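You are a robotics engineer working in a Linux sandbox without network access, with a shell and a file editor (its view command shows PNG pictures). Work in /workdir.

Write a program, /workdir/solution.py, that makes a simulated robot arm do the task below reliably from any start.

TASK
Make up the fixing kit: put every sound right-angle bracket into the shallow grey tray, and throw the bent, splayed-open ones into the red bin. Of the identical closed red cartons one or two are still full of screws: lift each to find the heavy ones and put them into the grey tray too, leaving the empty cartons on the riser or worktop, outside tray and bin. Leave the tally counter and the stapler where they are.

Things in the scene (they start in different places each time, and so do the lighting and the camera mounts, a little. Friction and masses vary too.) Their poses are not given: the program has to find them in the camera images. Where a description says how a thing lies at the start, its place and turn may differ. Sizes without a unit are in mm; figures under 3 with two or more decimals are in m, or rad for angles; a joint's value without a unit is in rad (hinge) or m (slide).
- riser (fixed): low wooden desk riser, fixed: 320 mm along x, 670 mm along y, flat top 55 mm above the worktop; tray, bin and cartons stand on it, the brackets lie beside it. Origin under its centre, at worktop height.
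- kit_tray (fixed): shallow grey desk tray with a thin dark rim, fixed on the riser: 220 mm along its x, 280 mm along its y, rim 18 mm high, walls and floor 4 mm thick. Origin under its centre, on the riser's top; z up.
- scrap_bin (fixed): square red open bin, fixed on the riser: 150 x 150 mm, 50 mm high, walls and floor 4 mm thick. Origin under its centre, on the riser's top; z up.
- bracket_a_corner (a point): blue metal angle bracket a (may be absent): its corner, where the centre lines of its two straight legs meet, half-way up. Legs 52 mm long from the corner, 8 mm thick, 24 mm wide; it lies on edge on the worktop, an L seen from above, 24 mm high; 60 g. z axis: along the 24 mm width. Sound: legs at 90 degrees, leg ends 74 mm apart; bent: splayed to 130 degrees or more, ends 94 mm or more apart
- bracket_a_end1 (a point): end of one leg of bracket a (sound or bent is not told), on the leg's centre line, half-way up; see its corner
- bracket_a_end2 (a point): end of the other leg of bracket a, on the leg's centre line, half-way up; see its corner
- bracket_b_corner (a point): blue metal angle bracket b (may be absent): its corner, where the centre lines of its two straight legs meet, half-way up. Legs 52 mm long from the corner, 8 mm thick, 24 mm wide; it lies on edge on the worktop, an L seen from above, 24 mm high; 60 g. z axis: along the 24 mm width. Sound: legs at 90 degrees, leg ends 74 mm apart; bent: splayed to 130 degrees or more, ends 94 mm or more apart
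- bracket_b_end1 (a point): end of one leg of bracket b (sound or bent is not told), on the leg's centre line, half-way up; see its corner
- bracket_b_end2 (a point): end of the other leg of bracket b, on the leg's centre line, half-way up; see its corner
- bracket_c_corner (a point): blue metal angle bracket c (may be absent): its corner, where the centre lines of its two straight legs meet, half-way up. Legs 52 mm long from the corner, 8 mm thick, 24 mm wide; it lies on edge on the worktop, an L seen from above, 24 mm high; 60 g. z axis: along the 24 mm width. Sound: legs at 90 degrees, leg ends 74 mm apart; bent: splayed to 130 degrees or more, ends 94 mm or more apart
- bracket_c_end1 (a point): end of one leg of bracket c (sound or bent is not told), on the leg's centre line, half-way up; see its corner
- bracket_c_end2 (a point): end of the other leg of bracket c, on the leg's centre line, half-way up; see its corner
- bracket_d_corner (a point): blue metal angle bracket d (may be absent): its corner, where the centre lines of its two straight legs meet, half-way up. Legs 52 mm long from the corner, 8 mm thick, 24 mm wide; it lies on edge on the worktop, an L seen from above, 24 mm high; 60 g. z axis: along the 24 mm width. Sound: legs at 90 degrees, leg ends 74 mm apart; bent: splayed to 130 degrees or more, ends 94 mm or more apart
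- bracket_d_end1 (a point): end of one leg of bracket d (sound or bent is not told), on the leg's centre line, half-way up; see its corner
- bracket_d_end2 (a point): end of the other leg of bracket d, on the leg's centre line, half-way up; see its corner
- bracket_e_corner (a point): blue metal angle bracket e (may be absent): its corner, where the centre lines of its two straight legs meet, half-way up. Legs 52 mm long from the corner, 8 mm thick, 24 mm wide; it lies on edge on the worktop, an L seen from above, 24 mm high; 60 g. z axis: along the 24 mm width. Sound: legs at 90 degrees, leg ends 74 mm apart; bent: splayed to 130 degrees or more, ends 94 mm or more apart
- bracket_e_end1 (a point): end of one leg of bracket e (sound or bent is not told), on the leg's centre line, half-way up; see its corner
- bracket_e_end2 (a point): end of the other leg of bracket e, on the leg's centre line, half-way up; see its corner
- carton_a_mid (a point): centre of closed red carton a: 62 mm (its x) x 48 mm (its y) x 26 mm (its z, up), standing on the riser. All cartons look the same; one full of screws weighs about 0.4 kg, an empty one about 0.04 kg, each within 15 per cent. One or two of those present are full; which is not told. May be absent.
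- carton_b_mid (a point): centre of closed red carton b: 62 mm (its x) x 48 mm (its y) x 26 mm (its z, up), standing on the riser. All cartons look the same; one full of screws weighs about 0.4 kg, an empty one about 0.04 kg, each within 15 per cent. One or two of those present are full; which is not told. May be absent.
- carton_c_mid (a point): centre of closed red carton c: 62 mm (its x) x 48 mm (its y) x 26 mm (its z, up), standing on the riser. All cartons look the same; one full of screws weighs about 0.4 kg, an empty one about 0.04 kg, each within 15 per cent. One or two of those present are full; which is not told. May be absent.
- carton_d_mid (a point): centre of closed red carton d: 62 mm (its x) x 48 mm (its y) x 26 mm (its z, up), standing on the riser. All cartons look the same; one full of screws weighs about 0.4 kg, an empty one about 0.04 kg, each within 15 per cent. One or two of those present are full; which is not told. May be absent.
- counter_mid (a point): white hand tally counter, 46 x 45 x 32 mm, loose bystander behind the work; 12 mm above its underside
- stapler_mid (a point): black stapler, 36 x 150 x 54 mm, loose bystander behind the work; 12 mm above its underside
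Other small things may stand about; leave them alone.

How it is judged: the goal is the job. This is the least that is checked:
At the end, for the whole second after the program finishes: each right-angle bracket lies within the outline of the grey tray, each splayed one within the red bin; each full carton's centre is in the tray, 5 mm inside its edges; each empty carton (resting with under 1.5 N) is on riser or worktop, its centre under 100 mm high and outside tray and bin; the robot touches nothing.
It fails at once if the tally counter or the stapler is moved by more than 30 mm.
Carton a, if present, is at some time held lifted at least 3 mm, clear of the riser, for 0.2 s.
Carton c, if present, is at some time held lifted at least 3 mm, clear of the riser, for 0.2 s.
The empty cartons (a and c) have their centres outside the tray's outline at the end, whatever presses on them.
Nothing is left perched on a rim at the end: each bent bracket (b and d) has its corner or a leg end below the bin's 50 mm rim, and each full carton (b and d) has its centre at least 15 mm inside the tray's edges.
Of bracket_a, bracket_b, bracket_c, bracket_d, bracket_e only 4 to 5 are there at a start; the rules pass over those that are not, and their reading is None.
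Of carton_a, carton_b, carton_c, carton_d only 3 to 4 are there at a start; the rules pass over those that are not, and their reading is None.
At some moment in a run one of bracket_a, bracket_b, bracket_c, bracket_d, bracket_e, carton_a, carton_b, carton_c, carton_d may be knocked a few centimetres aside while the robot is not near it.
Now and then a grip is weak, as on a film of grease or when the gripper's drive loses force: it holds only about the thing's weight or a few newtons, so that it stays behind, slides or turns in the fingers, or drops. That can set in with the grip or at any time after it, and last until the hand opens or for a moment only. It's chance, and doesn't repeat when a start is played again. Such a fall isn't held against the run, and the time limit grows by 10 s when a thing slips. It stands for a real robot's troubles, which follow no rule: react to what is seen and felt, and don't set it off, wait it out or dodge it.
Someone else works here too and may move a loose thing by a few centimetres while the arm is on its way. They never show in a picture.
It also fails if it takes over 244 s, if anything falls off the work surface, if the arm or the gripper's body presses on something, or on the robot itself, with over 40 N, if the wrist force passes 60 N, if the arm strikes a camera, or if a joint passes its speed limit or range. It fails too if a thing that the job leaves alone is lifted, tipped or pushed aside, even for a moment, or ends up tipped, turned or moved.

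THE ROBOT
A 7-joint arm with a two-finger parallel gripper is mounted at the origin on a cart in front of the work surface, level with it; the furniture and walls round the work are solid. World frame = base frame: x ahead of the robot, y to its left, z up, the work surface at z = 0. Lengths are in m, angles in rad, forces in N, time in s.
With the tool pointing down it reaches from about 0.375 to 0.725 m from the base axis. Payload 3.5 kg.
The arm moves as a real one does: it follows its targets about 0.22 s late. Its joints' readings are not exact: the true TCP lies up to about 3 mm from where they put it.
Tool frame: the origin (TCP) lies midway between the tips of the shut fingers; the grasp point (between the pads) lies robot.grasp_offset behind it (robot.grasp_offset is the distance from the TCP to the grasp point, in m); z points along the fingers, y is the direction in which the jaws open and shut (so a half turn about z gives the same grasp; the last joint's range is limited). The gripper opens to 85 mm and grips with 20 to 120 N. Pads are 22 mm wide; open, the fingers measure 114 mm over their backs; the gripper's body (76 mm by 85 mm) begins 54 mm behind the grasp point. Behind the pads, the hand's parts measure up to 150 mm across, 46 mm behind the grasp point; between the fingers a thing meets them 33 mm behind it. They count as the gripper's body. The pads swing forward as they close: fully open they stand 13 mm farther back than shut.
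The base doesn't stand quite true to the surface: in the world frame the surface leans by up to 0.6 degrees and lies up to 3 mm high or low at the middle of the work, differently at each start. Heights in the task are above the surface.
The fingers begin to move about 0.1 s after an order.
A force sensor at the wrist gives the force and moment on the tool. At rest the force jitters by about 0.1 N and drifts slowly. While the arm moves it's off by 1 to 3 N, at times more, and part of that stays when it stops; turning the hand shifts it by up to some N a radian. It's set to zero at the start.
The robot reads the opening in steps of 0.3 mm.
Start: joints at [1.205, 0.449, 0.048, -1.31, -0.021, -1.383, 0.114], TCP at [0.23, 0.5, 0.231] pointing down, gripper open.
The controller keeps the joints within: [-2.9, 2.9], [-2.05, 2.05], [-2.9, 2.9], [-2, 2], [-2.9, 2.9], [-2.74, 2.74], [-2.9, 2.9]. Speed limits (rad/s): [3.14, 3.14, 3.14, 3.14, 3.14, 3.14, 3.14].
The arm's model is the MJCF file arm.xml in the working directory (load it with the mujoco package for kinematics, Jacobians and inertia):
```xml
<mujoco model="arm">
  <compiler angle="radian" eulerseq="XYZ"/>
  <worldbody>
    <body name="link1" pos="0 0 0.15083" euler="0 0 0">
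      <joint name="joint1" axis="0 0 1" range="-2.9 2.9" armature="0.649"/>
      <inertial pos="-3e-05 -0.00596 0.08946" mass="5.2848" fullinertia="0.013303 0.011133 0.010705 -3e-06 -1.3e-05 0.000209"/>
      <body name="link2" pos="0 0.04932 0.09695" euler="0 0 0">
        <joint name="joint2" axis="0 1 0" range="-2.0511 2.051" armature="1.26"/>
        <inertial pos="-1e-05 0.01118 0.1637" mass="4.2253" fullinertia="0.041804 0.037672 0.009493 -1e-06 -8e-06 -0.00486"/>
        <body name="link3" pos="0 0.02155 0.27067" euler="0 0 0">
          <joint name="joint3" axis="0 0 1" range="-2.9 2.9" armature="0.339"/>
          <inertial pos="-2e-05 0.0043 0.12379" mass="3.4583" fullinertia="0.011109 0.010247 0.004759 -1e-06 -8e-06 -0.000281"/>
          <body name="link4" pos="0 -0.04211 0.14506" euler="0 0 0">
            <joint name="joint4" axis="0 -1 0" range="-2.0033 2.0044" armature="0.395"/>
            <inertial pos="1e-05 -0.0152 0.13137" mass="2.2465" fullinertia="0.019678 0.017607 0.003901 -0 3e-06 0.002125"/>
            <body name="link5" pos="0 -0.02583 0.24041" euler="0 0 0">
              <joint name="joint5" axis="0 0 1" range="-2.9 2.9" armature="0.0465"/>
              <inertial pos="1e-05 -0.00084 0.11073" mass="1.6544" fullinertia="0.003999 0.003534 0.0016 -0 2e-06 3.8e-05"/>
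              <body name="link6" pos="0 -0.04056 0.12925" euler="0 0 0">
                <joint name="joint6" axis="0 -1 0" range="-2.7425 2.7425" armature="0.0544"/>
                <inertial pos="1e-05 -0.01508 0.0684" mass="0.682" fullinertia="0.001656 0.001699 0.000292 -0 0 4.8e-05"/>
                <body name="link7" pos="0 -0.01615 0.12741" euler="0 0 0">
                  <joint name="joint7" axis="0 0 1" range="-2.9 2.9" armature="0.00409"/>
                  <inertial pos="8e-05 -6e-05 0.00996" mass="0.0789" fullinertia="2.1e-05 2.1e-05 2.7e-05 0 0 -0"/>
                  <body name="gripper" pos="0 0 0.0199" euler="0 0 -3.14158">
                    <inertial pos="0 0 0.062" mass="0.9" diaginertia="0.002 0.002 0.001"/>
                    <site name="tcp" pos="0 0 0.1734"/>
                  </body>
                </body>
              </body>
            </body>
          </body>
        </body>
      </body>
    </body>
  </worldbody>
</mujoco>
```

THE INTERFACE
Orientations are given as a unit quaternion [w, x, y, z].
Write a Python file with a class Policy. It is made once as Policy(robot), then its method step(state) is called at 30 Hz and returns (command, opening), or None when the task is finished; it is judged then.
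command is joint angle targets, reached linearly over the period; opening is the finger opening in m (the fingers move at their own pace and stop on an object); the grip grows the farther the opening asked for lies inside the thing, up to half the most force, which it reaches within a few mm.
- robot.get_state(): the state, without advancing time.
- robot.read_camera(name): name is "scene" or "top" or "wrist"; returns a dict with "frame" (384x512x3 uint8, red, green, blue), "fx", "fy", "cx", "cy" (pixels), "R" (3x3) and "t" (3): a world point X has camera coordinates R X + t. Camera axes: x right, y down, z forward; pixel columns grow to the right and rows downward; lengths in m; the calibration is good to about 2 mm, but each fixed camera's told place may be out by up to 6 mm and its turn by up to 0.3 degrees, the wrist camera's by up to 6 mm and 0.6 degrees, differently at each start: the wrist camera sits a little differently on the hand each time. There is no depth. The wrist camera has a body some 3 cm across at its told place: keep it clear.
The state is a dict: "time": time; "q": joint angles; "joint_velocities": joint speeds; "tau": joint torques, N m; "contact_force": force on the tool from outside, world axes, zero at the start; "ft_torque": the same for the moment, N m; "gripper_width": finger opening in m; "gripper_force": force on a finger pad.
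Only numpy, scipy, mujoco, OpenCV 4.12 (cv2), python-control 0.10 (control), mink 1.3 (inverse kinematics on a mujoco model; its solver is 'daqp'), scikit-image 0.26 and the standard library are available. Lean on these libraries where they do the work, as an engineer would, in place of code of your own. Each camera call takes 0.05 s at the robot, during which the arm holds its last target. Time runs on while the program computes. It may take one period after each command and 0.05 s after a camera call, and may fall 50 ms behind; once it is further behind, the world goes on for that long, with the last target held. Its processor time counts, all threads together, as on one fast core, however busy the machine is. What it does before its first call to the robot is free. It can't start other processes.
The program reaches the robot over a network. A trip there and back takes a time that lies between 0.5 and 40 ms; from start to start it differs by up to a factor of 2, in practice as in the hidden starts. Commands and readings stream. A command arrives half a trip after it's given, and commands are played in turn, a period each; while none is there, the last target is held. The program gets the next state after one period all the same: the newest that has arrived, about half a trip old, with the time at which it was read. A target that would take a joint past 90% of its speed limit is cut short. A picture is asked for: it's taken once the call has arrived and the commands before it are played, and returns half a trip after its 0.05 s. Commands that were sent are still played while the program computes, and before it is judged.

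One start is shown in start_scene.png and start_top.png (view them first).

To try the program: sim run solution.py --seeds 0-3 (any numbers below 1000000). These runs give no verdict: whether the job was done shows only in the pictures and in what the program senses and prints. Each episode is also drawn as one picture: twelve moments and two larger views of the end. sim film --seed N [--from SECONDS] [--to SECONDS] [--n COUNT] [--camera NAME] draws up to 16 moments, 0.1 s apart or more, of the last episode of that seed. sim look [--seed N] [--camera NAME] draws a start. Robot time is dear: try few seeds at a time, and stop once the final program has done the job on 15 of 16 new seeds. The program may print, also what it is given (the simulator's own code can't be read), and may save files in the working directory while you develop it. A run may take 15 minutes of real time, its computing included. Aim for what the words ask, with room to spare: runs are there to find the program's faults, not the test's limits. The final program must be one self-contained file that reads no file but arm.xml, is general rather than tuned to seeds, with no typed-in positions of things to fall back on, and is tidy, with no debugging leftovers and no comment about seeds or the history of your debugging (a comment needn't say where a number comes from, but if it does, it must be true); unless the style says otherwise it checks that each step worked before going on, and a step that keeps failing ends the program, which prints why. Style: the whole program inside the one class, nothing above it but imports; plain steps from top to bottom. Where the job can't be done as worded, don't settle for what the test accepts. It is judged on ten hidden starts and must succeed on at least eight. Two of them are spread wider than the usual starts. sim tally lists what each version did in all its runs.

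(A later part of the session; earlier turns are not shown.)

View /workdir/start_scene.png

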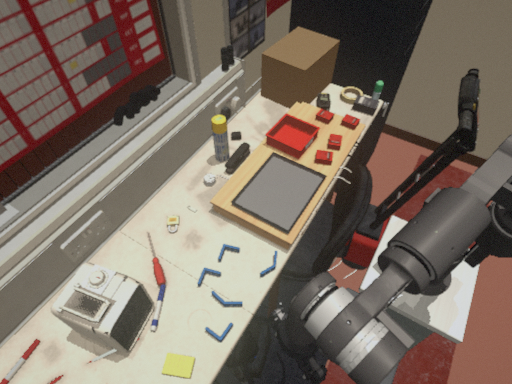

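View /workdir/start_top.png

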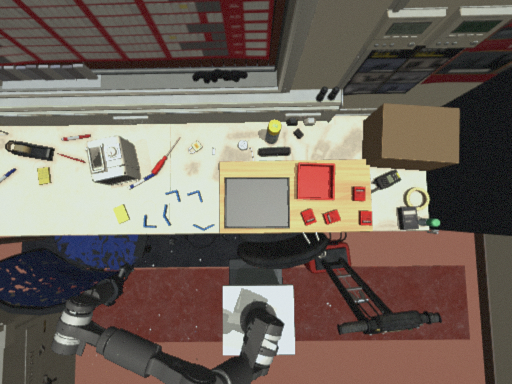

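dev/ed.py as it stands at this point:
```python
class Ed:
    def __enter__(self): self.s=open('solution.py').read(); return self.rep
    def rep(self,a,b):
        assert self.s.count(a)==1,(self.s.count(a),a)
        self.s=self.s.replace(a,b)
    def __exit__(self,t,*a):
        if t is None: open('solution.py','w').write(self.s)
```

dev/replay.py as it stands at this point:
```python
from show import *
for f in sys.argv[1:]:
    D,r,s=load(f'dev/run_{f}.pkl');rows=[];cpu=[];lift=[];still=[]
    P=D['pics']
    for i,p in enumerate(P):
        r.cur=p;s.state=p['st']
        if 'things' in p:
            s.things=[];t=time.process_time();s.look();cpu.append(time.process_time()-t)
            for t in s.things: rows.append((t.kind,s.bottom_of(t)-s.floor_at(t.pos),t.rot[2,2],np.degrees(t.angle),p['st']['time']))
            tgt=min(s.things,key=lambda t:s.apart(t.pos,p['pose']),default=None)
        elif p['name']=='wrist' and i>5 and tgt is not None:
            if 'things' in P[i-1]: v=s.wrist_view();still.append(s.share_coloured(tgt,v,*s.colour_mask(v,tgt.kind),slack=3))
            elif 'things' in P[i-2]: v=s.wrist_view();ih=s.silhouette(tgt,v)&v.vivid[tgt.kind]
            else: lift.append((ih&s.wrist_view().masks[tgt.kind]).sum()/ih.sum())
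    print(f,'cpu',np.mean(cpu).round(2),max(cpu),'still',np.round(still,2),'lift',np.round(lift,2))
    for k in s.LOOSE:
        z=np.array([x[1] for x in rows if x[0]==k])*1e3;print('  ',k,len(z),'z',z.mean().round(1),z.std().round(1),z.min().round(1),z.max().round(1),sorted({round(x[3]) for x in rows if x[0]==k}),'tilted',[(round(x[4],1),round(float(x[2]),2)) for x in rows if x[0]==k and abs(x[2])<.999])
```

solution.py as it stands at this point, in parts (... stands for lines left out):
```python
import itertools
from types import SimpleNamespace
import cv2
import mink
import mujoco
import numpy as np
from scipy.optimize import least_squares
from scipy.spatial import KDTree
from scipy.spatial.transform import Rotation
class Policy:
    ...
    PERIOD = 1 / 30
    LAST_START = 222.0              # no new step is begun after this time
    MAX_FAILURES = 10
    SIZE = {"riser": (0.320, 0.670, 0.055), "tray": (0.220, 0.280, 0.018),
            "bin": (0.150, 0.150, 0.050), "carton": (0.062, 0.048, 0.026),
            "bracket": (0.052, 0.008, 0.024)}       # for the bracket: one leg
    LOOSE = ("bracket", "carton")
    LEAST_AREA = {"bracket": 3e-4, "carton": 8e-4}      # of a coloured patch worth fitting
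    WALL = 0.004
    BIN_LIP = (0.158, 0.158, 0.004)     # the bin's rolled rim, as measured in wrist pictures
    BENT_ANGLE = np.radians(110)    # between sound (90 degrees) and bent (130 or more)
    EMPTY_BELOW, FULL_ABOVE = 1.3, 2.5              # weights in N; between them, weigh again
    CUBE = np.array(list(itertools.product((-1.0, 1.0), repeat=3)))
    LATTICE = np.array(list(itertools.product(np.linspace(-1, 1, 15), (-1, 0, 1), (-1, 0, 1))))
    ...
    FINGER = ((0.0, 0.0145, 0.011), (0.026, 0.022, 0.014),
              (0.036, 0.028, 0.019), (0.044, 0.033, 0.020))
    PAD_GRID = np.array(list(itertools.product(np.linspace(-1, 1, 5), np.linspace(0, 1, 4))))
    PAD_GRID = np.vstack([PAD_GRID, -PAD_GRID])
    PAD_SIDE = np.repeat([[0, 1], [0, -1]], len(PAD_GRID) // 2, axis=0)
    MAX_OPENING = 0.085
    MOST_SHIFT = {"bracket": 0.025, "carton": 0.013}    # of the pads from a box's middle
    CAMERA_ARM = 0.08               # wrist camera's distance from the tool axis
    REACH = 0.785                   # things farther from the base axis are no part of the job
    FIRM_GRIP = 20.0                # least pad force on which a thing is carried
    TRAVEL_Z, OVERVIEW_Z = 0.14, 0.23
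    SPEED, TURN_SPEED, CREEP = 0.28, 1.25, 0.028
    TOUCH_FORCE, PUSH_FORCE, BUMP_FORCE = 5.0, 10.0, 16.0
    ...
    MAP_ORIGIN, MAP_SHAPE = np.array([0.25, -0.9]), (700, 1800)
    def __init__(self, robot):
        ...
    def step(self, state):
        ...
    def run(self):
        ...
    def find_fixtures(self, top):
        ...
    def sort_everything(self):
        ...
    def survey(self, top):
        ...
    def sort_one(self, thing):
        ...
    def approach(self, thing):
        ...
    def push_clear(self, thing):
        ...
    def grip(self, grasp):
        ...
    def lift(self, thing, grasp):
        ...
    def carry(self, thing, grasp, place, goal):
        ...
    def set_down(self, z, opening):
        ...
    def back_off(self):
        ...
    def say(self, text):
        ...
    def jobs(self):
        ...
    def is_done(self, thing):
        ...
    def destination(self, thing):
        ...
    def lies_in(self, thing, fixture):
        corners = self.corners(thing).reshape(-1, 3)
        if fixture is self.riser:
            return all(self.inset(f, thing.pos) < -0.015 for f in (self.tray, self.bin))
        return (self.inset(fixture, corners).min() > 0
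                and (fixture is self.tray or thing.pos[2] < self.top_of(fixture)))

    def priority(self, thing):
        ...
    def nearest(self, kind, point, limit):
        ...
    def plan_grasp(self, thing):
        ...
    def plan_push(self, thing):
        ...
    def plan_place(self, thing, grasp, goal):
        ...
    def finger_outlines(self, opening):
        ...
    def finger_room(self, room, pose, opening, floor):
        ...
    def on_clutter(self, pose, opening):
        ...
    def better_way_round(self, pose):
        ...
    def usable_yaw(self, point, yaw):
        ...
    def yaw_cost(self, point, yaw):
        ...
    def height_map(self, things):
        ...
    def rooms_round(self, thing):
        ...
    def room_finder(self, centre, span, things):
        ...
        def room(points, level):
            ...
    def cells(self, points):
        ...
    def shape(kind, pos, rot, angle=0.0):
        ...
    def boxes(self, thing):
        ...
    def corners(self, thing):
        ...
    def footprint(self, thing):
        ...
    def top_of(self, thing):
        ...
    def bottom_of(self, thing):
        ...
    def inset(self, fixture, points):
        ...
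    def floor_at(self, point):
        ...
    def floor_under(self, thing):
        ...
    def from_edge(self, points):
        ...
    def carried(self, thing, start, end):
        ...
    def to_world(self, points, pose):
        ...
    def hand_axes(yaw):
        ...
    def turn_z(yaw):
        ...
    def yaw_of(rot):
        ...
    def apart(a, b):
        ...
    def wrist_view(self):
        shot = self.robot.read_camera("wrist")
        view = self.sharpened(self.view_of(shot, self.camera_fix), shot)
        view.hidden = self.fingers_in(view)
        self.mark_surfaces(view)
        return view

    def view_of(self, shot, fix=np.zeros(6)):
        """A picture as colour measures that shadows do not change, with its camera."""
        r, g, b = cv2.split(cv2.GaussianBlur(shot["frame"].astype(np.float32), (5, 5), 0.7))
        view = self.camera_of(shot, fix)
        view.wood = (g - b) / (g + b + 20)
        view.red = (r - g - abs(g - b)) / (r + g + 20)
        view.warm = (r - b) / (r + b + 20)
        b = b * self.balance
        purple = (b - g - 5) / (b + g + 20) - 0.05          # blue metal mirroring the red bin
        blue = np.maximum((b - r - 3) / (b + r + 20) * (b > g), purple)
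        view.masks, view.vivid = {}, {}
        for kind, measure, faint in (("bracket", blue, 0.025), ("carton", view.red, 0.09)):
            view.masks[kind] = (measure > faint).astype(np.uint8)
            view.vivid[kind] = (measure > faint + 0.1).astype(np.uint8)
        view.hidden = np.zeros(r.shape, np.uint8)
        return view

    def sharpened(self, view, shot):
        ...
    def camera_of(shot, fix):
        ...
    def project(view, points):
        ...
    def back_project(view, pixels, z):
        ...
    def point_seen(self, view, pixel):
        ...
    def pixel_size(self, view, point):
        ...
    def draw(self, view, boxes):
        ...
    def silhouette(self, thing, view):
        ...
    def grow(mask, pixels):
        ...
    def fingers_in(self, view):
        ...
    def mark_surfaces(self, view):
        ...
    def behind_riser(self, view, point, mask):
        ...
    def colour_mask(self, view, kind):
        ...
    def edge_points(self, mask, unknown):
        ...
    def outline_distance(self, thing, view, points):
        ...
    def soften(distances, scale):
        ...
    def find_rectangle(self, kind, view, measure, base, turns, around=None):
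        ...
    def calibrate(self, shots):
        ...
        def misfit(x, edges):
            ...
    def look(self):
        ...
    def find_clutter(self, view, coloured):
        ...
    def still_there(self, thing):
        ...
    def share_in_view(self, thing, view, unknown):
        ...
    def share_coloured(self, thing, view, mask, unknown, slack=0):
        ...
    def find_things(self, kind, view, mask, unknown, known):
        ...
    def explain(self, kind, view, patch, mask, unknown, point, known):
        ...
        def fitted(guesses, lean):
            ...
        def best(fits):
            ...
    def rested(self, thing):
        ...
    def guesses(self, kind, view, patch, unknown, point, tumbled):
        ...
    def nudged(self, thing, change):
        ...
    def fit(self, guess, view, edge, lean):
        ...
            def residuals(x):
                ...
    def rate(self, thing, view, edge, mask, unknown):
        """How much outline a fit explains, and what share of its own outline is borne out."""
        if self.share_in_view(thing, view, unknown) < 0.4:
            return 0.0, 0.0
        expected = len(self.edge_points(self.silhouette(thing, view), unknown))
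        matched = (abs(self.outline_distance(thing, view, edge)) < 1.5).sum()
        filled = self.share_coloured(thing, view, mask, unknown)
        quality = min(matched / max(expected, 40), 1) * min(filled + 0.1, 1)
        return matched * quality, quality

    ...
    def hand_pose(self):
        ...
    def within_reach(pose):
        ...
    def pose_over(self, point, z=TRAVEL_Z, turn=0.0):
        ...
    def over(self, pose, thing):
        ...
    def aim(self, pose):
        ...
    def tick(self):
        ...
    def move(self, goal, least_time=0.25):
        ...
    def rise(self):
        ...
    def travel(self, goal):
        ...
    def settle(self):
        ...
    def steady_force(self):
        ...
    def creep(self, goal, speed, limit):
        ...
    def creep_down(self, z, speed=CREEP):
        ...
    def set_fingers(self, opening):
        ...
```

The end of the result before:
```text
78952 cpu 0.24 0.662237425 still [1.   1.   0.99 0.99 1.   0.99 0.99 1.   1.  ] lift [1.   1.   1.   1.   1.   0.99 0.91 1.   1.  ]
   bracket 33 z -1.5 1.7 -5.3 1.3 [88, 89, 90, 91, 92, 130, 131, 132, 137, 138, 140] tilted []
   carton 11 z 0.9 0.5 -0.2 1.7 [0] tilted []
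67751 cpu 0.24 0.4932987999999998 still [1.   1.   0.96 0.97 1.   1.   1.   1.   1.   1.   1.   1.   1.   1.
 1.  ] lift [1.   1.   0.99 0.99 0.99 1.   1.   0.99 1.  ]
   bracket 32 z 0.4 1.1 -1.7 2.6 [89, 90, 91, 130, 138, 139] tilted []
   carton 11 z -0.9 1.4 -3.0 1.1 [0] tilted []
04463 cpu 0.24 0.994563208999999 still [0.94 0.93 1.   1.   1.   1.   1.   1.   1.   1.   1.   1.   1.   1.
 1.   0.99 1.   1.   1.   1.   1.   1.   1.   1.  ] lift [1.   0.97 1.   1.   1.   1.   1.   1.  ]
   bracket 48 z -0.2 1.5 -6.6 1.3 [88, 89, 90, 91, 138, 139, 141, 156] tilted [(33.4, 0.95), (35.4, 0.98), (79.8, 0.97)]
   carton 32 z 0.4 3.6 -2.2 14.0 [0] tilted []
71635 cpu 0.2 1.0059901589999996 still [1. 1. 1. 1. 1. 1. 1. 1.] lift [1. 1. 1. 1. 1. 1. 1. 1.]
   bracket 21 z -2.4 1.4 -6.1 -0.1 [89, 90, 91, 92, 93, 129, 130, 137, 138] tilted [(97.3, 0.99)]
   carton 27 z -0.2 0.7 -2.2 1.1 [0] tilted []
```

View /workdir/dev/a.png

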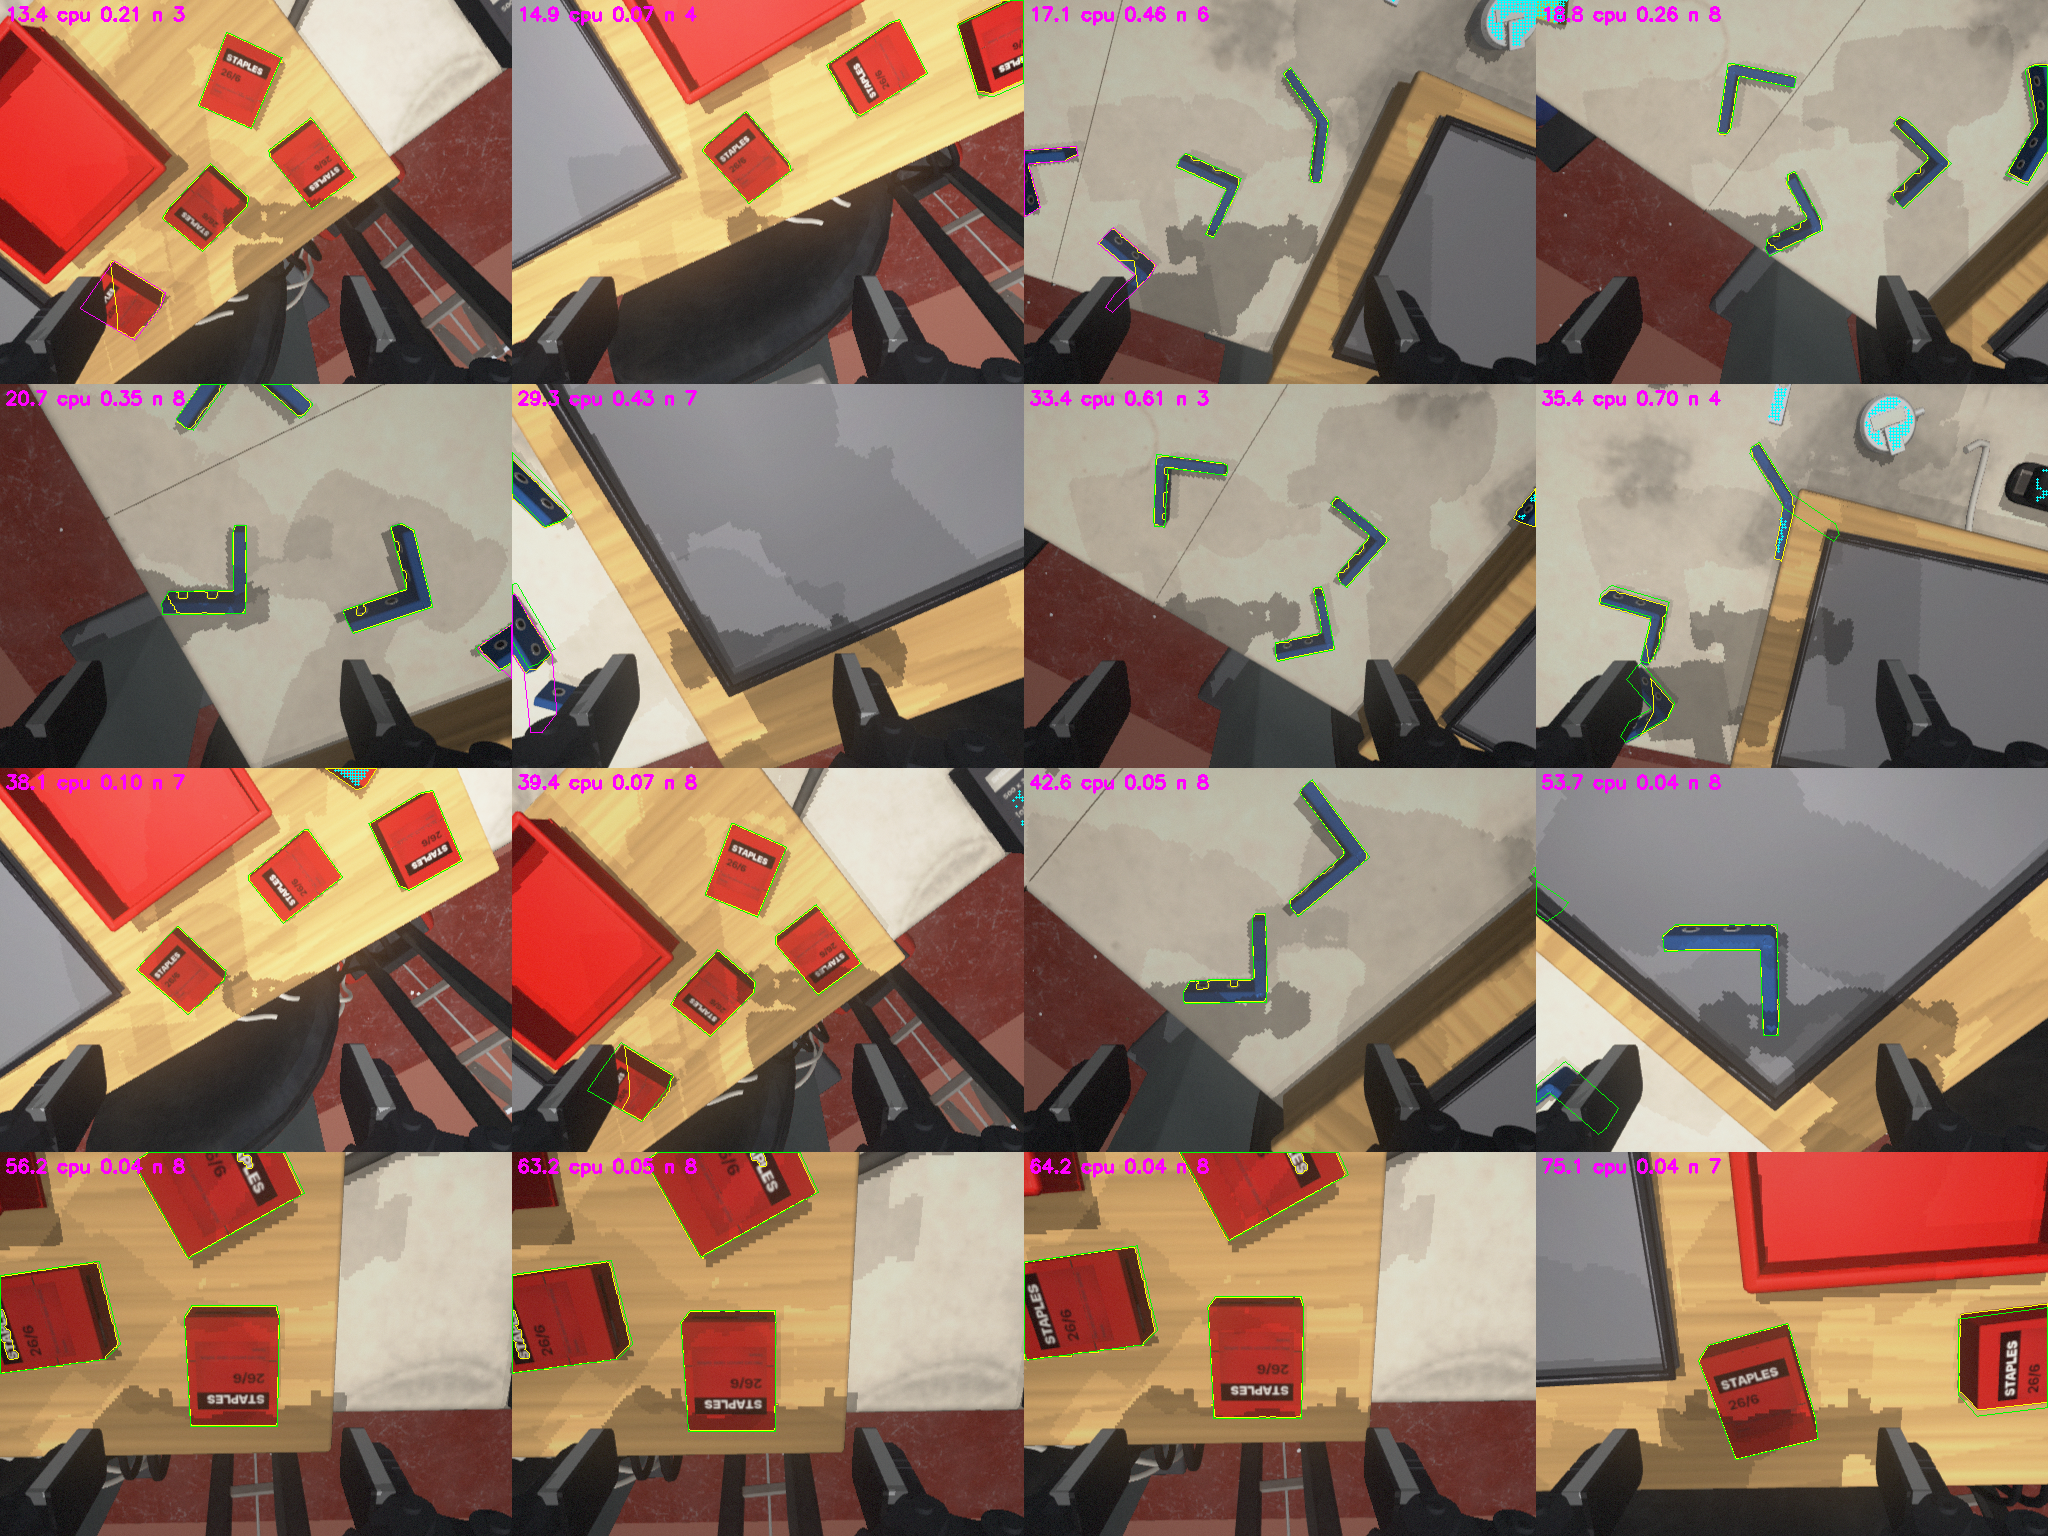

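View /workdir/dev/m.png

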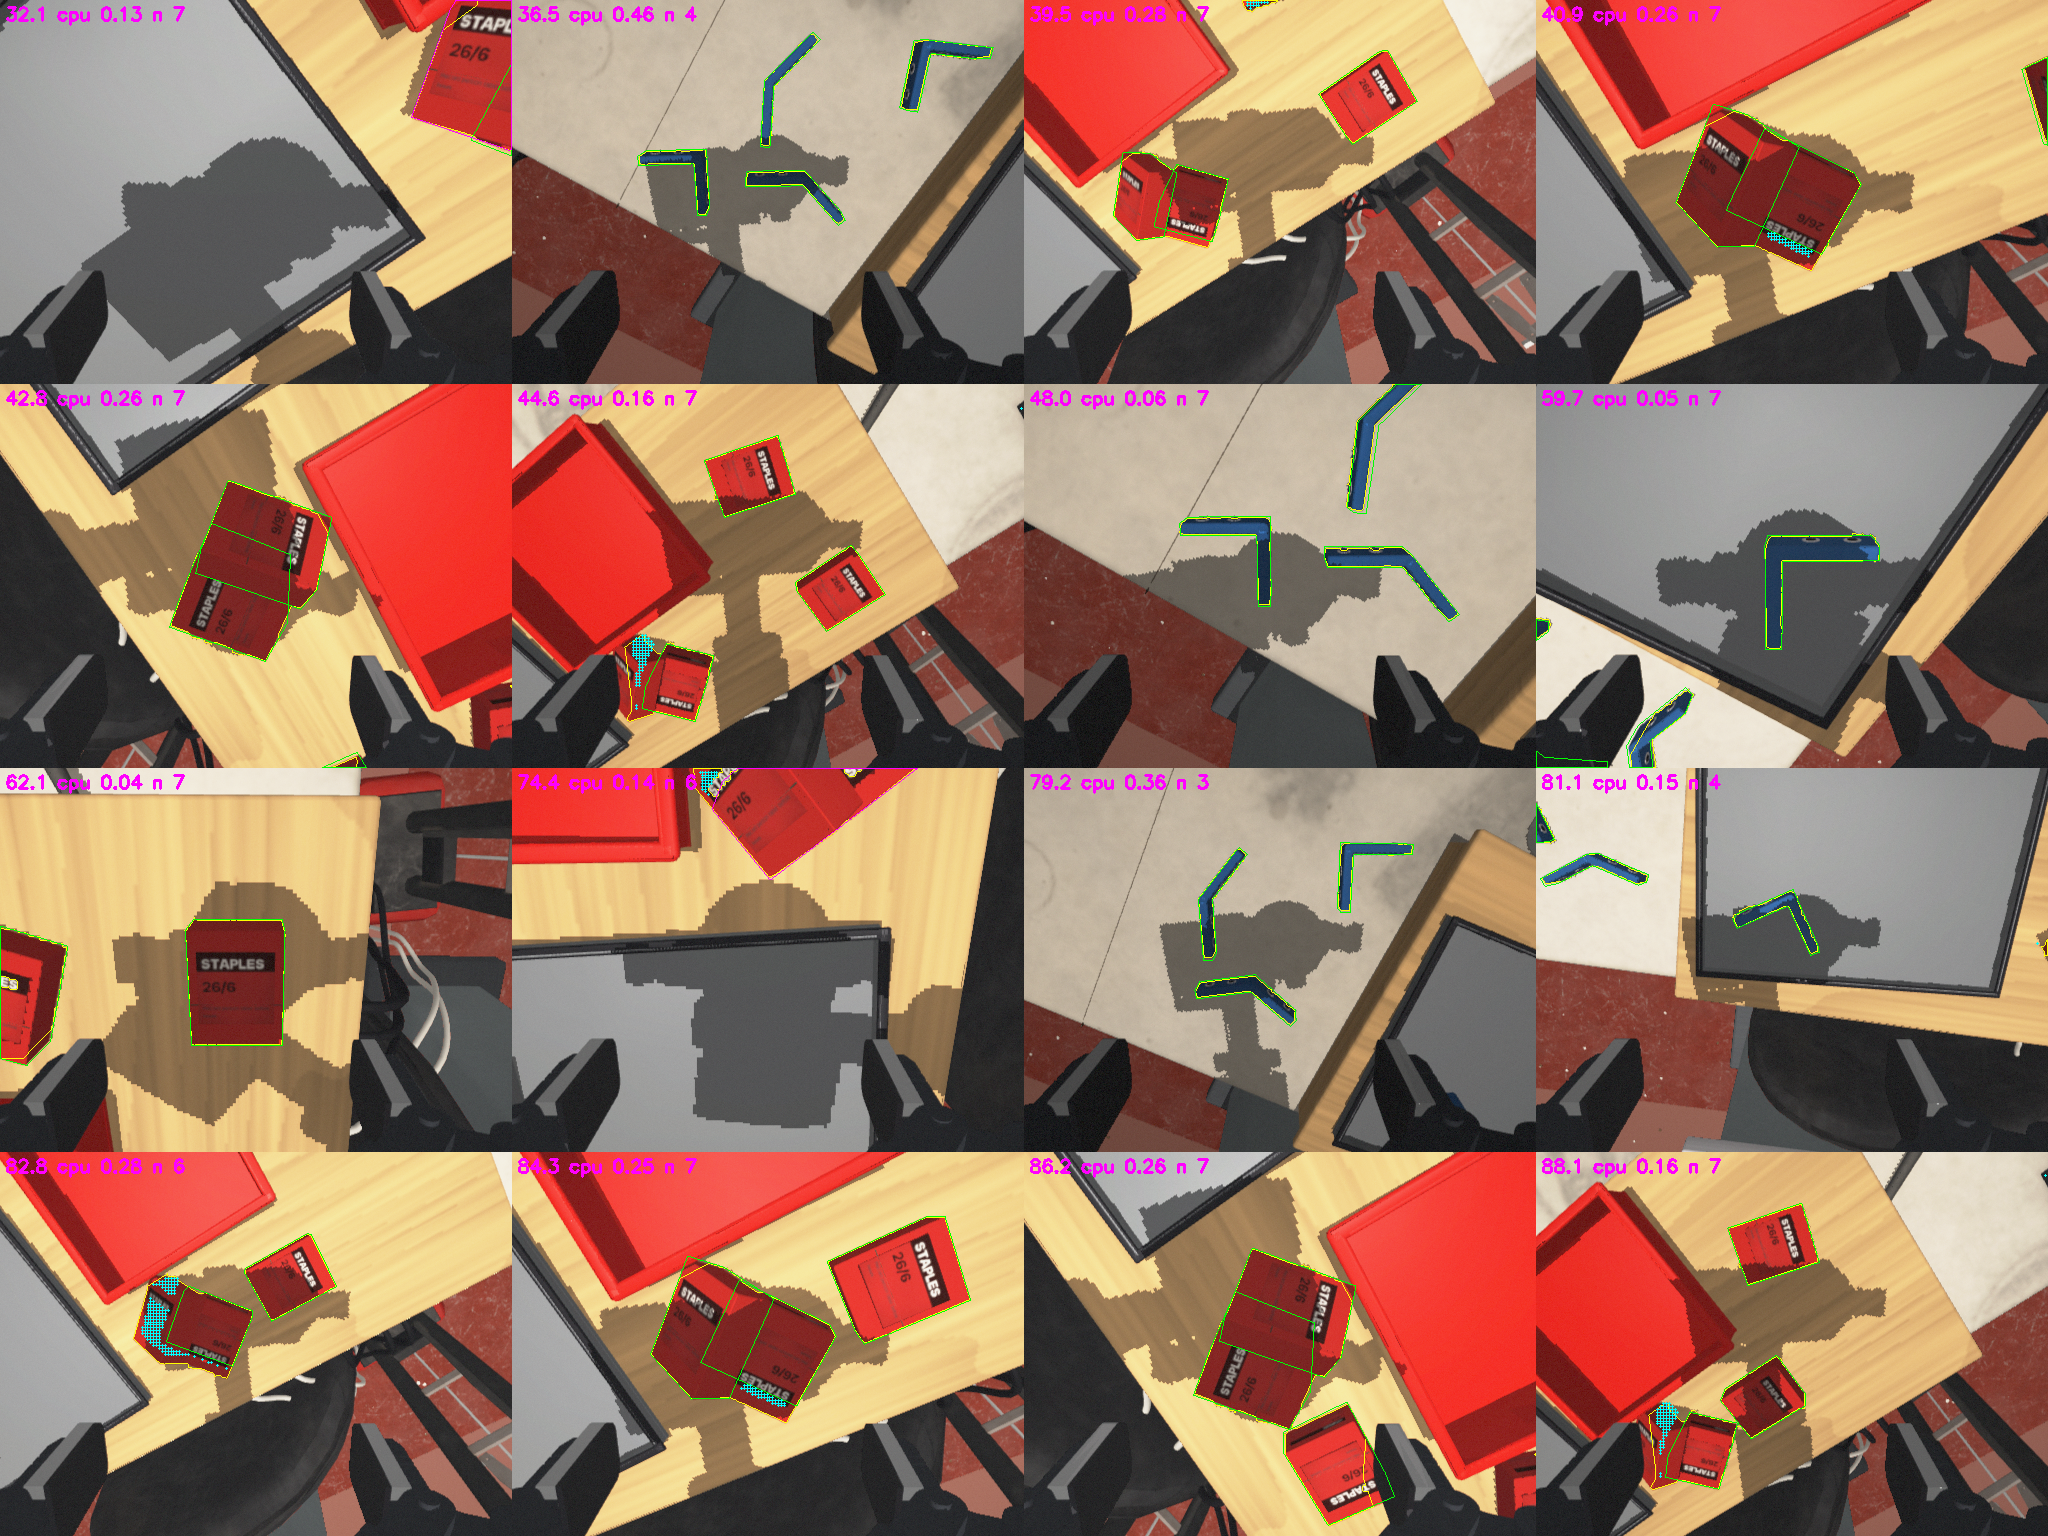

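```bash
cd /workdir; cat > dev/e6.py <<'E'
from ed import Ed
with Ed() as rep:
    rep('''        view = self.sharpened(self.view_of(shot, self.camera_fix), shot)
        view.hidden = self.fingers_in(view)
        self.mark_surfaces(view)
        return view
''','''        view = self.view_of(shot, self.camera_fix)
        view.hidden = self.fingers_in(view)
        self.mark_surfaces(view)
        beside_blue = self.grow(view.vivid["bracket"], 20) & view.worktop
        view.masks["bracket"] |= beside_blue & view.slate     # sides that mirror the worktop
        return self.sharpened(view, shot)
''')
    rep('''        view.masks, view.vivid = {}, {}
''','''        view.slate = (b > r) & (b + r < 180)
        view.masks, view.vivid = {}, {}
''')
    rep('''        if self.share_in_view(thing, view, unknown) < 0.4:
            return 0.0, 0.0
''','''        corners = self.corners(thing).reshape(-1, 3)
        sunk = np.minimum(self.inset(self.riser, corners), self.top_of(self.riser) - corners[:, 2])
        if sunk.max() > 0.01 or self.share_in_view(thing, view, unknown) < 0.4:
            return 0.0, 0.0
''')
E
python dev/e6.py; ls dev/run_*.pkl | sed 's/.*run_//;s/.pkl//' | xargs -P4 -n1 python dev/replay.py | cut -c1-330 | grep -v '^ [01]'; python dev/show.py dev/run_04463.pkl 16 110 redo
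```

View /workdir/dev/m.png

```text
15409 cpu 0.26 0.480153775 still [1. 1. 1. 1. 1. 1. 1. 1.] lift [1.   1.   1.   1.   1.   0.99 1.  ]
   bracket 23 z -2.3 1.1 -4.7 -0.9 [90, 91, 129, 130] tilted []
   carton 13 z -1.1 0.5 -2.2 -0.1 [0] tilted []
09144 cpu 0.25 0.6991114659999997 still [1.   1.   1.   1.   1.   0.99 1.   1.  ] lift [1. 1. 1. 1. 1. 1. 1. 1.]
   bracket 21 z -2.5 1.5 -5.0 0.2 [90, 91, 93, 130, 131] tilted []
   carton 21 z -1.6 1.2 -3.6 1.3 [0] tilted []
10264 cpu 0.26 0.7050748440000001 still [1.   1.   1.   1.   1.   1.   1.   0.99 1.  ] lift [0.99 1.   0.99 1.   0.99 0.99 1.   1.   1.  ]
   bracket 33 z -1.9 1.0 -4.1 -0.5 [90, 91, 92, 128, 129, 130, 138, 139] tilted []
   carton 23 z -0.6 0.9 -2.3 1.3 [0] tilted []
46962 cpu 0.19 0.496077513 still [1.   1.   1.   0.99 1.   1.   1.  ] lift [1. 1. 1. 1. 1. 1. 1.]
   bracket 17 z -2.6 1.3 -4.7 -0.8 [89, 90, 91, 130] tilted []
   carton 15 z -1.6 0.7 -2.7 -0.5 [0] tilted []
04463 cpu 0.24 0.8508545519999999 still [0.94 0.95 1.   1.   1.   1.   1.   1.   1.   1.   1.   1.   1.   1.
   bracket 49 z 0.2 0.6 -1.0 1.3 [89, 90, 91, 138, 139, 140, 141] tilted []
   carton 32 z 0.4 3.6 -2.2 14.0 [0] tilted []
58133 cpu 0.19 0.5917804329999994 still [1. 1. 1. 1. 1. 1. 1.] lift [1.   0.99 0.99 1.   1.   0.95 1.  ]
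   bracket 22 z -1.3 0.7 -3.4 0.3 [89, 90, 91, 129, 130, 131, 138, 139] tilted []
   carton 16 z -0.8 0.5 -1.6 0.3 [0] tilted []
38268 cpu 0.28 0.8013092450000006 still [1.   0.99 1.   1.   1.   1.   1.   1.   1.   0.86 1.   1.   1.  ] lift [1.   1.   1.   1.   1.   0.99 1.   1.   0.99 0.99 0.99 0.98]
   bracket 38 z -2.2 1.6 -5.4 0.3 [88, 89, 90, 91, 129, 130, 131, 136, 137, 138, 140, 148] tilted [(128.1, 0.0), (132.2, 0.0), (142.3, 0.0), (227.1, 0.0)]
   carton 53 z -0.2 2.7 -5.5 14.8 [0] tilted [(39.5, 0.23), (39.5, 0.7), (40.9, 0.68), (42.8, 0.27), (42.8, 0.69), (44.6, 0.18), (84.3, 0.68), (86.2, 0.64), (88.1, 0.18), (128.1, 0.6), (130.1, 0.18), (169.5, 0.0), (169.5, 0.69), (207.3, 0.98), (209.5, 0.96)]
25616 cpu 0.32 0.9004046890000001 still [1.   1.   1.   1.   1.   1.   0.94 1.   1.   1.   1.   1.   1.  ] lift [1.   1.   1.   1.   1.   1.   0.99 0.99 1.   1.   1.   1.  ]
   bracket 54 z -2.0 0.9 -4.4 -0.3 [90, 91, 92, 93, 125, 126, 127, 129, 130, 131, 137, 138, 139] tilted [(100.1, 0.0), (102.9, 0.0), (113.0, 0.0), (137.0, 0.0), (191.8, 0.0)]
   carton 32 z -0.5 2.2 -7.3 7.4 [0] tilted [(42.9, 0.0), (80.6, -0.03), (100.1, 0.03), (114.9, -0.08), (137.0, 0.96), (139.1, 0.95)]
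67751 cpu 0.25 0.5147730639999999 still [1.   1.   0.96 0.97 1.   1.   1.   1.   1.   1.   1.   1.   1.   1.
   bracket 32 z 0.5 1.1 -1.7 2.8 [89, 90, 91, 130, 138, 139] tilted []
   carton 11 z -0.9 1.4 -3.0 1.1 [0] tilted []
71635 cpu 0.21 1.0137617679999993 still [1. 1. 1. 1. 1. 1. 1. 1.] lift [1. 1. 1. 1. 1. 1. 1. 1.]
   bracket 21 z -2.3 1.4 -6.1 -0.0 [89, 90, 91, 92, 93, 129, 130, 137, 138] tilted [(97.3, 0.99)]
   carton 27 z -0.2 0.7 -2.2 1.1 [0] tilted []
78952 cpu 0.25 0.70005413 still [1.   1.   1.   1.   1.   0.99 0.99 1.   1.  ] lift [1.   1.   1.   1.   1.   1.   0.92 1.   1.  ]
   bracket 33 z -1.4 1.6 -5.1 1.3 [88, 89, 90, 91, 92, 130, 131, 132, 138, 140] tilted []
   carton 11 z 0.9 0.5 -0.2 1.7 [0] tilted []
90042 cpu 0.28 0.703172483 still [1. 1. 1. 1. 1. 1. 1. 1. 1. 1. 1. 1.] lift [1.   1.   1.   0.98 1.   1.   1.   0.99 0.99 0.99 1.   0.99]
   bracket 26 z -2.3 1.4 -6.0 -0.0 [89, 90, 91, 92, 120, 128, 130, 131, 137, 138, 139] tilted [(16.2, 0.99), (88.7, 0.0), (184.1, 0.0)]
   carton 18 z 0.2 1.2 -2.2 2.0 [0] tilted []
```

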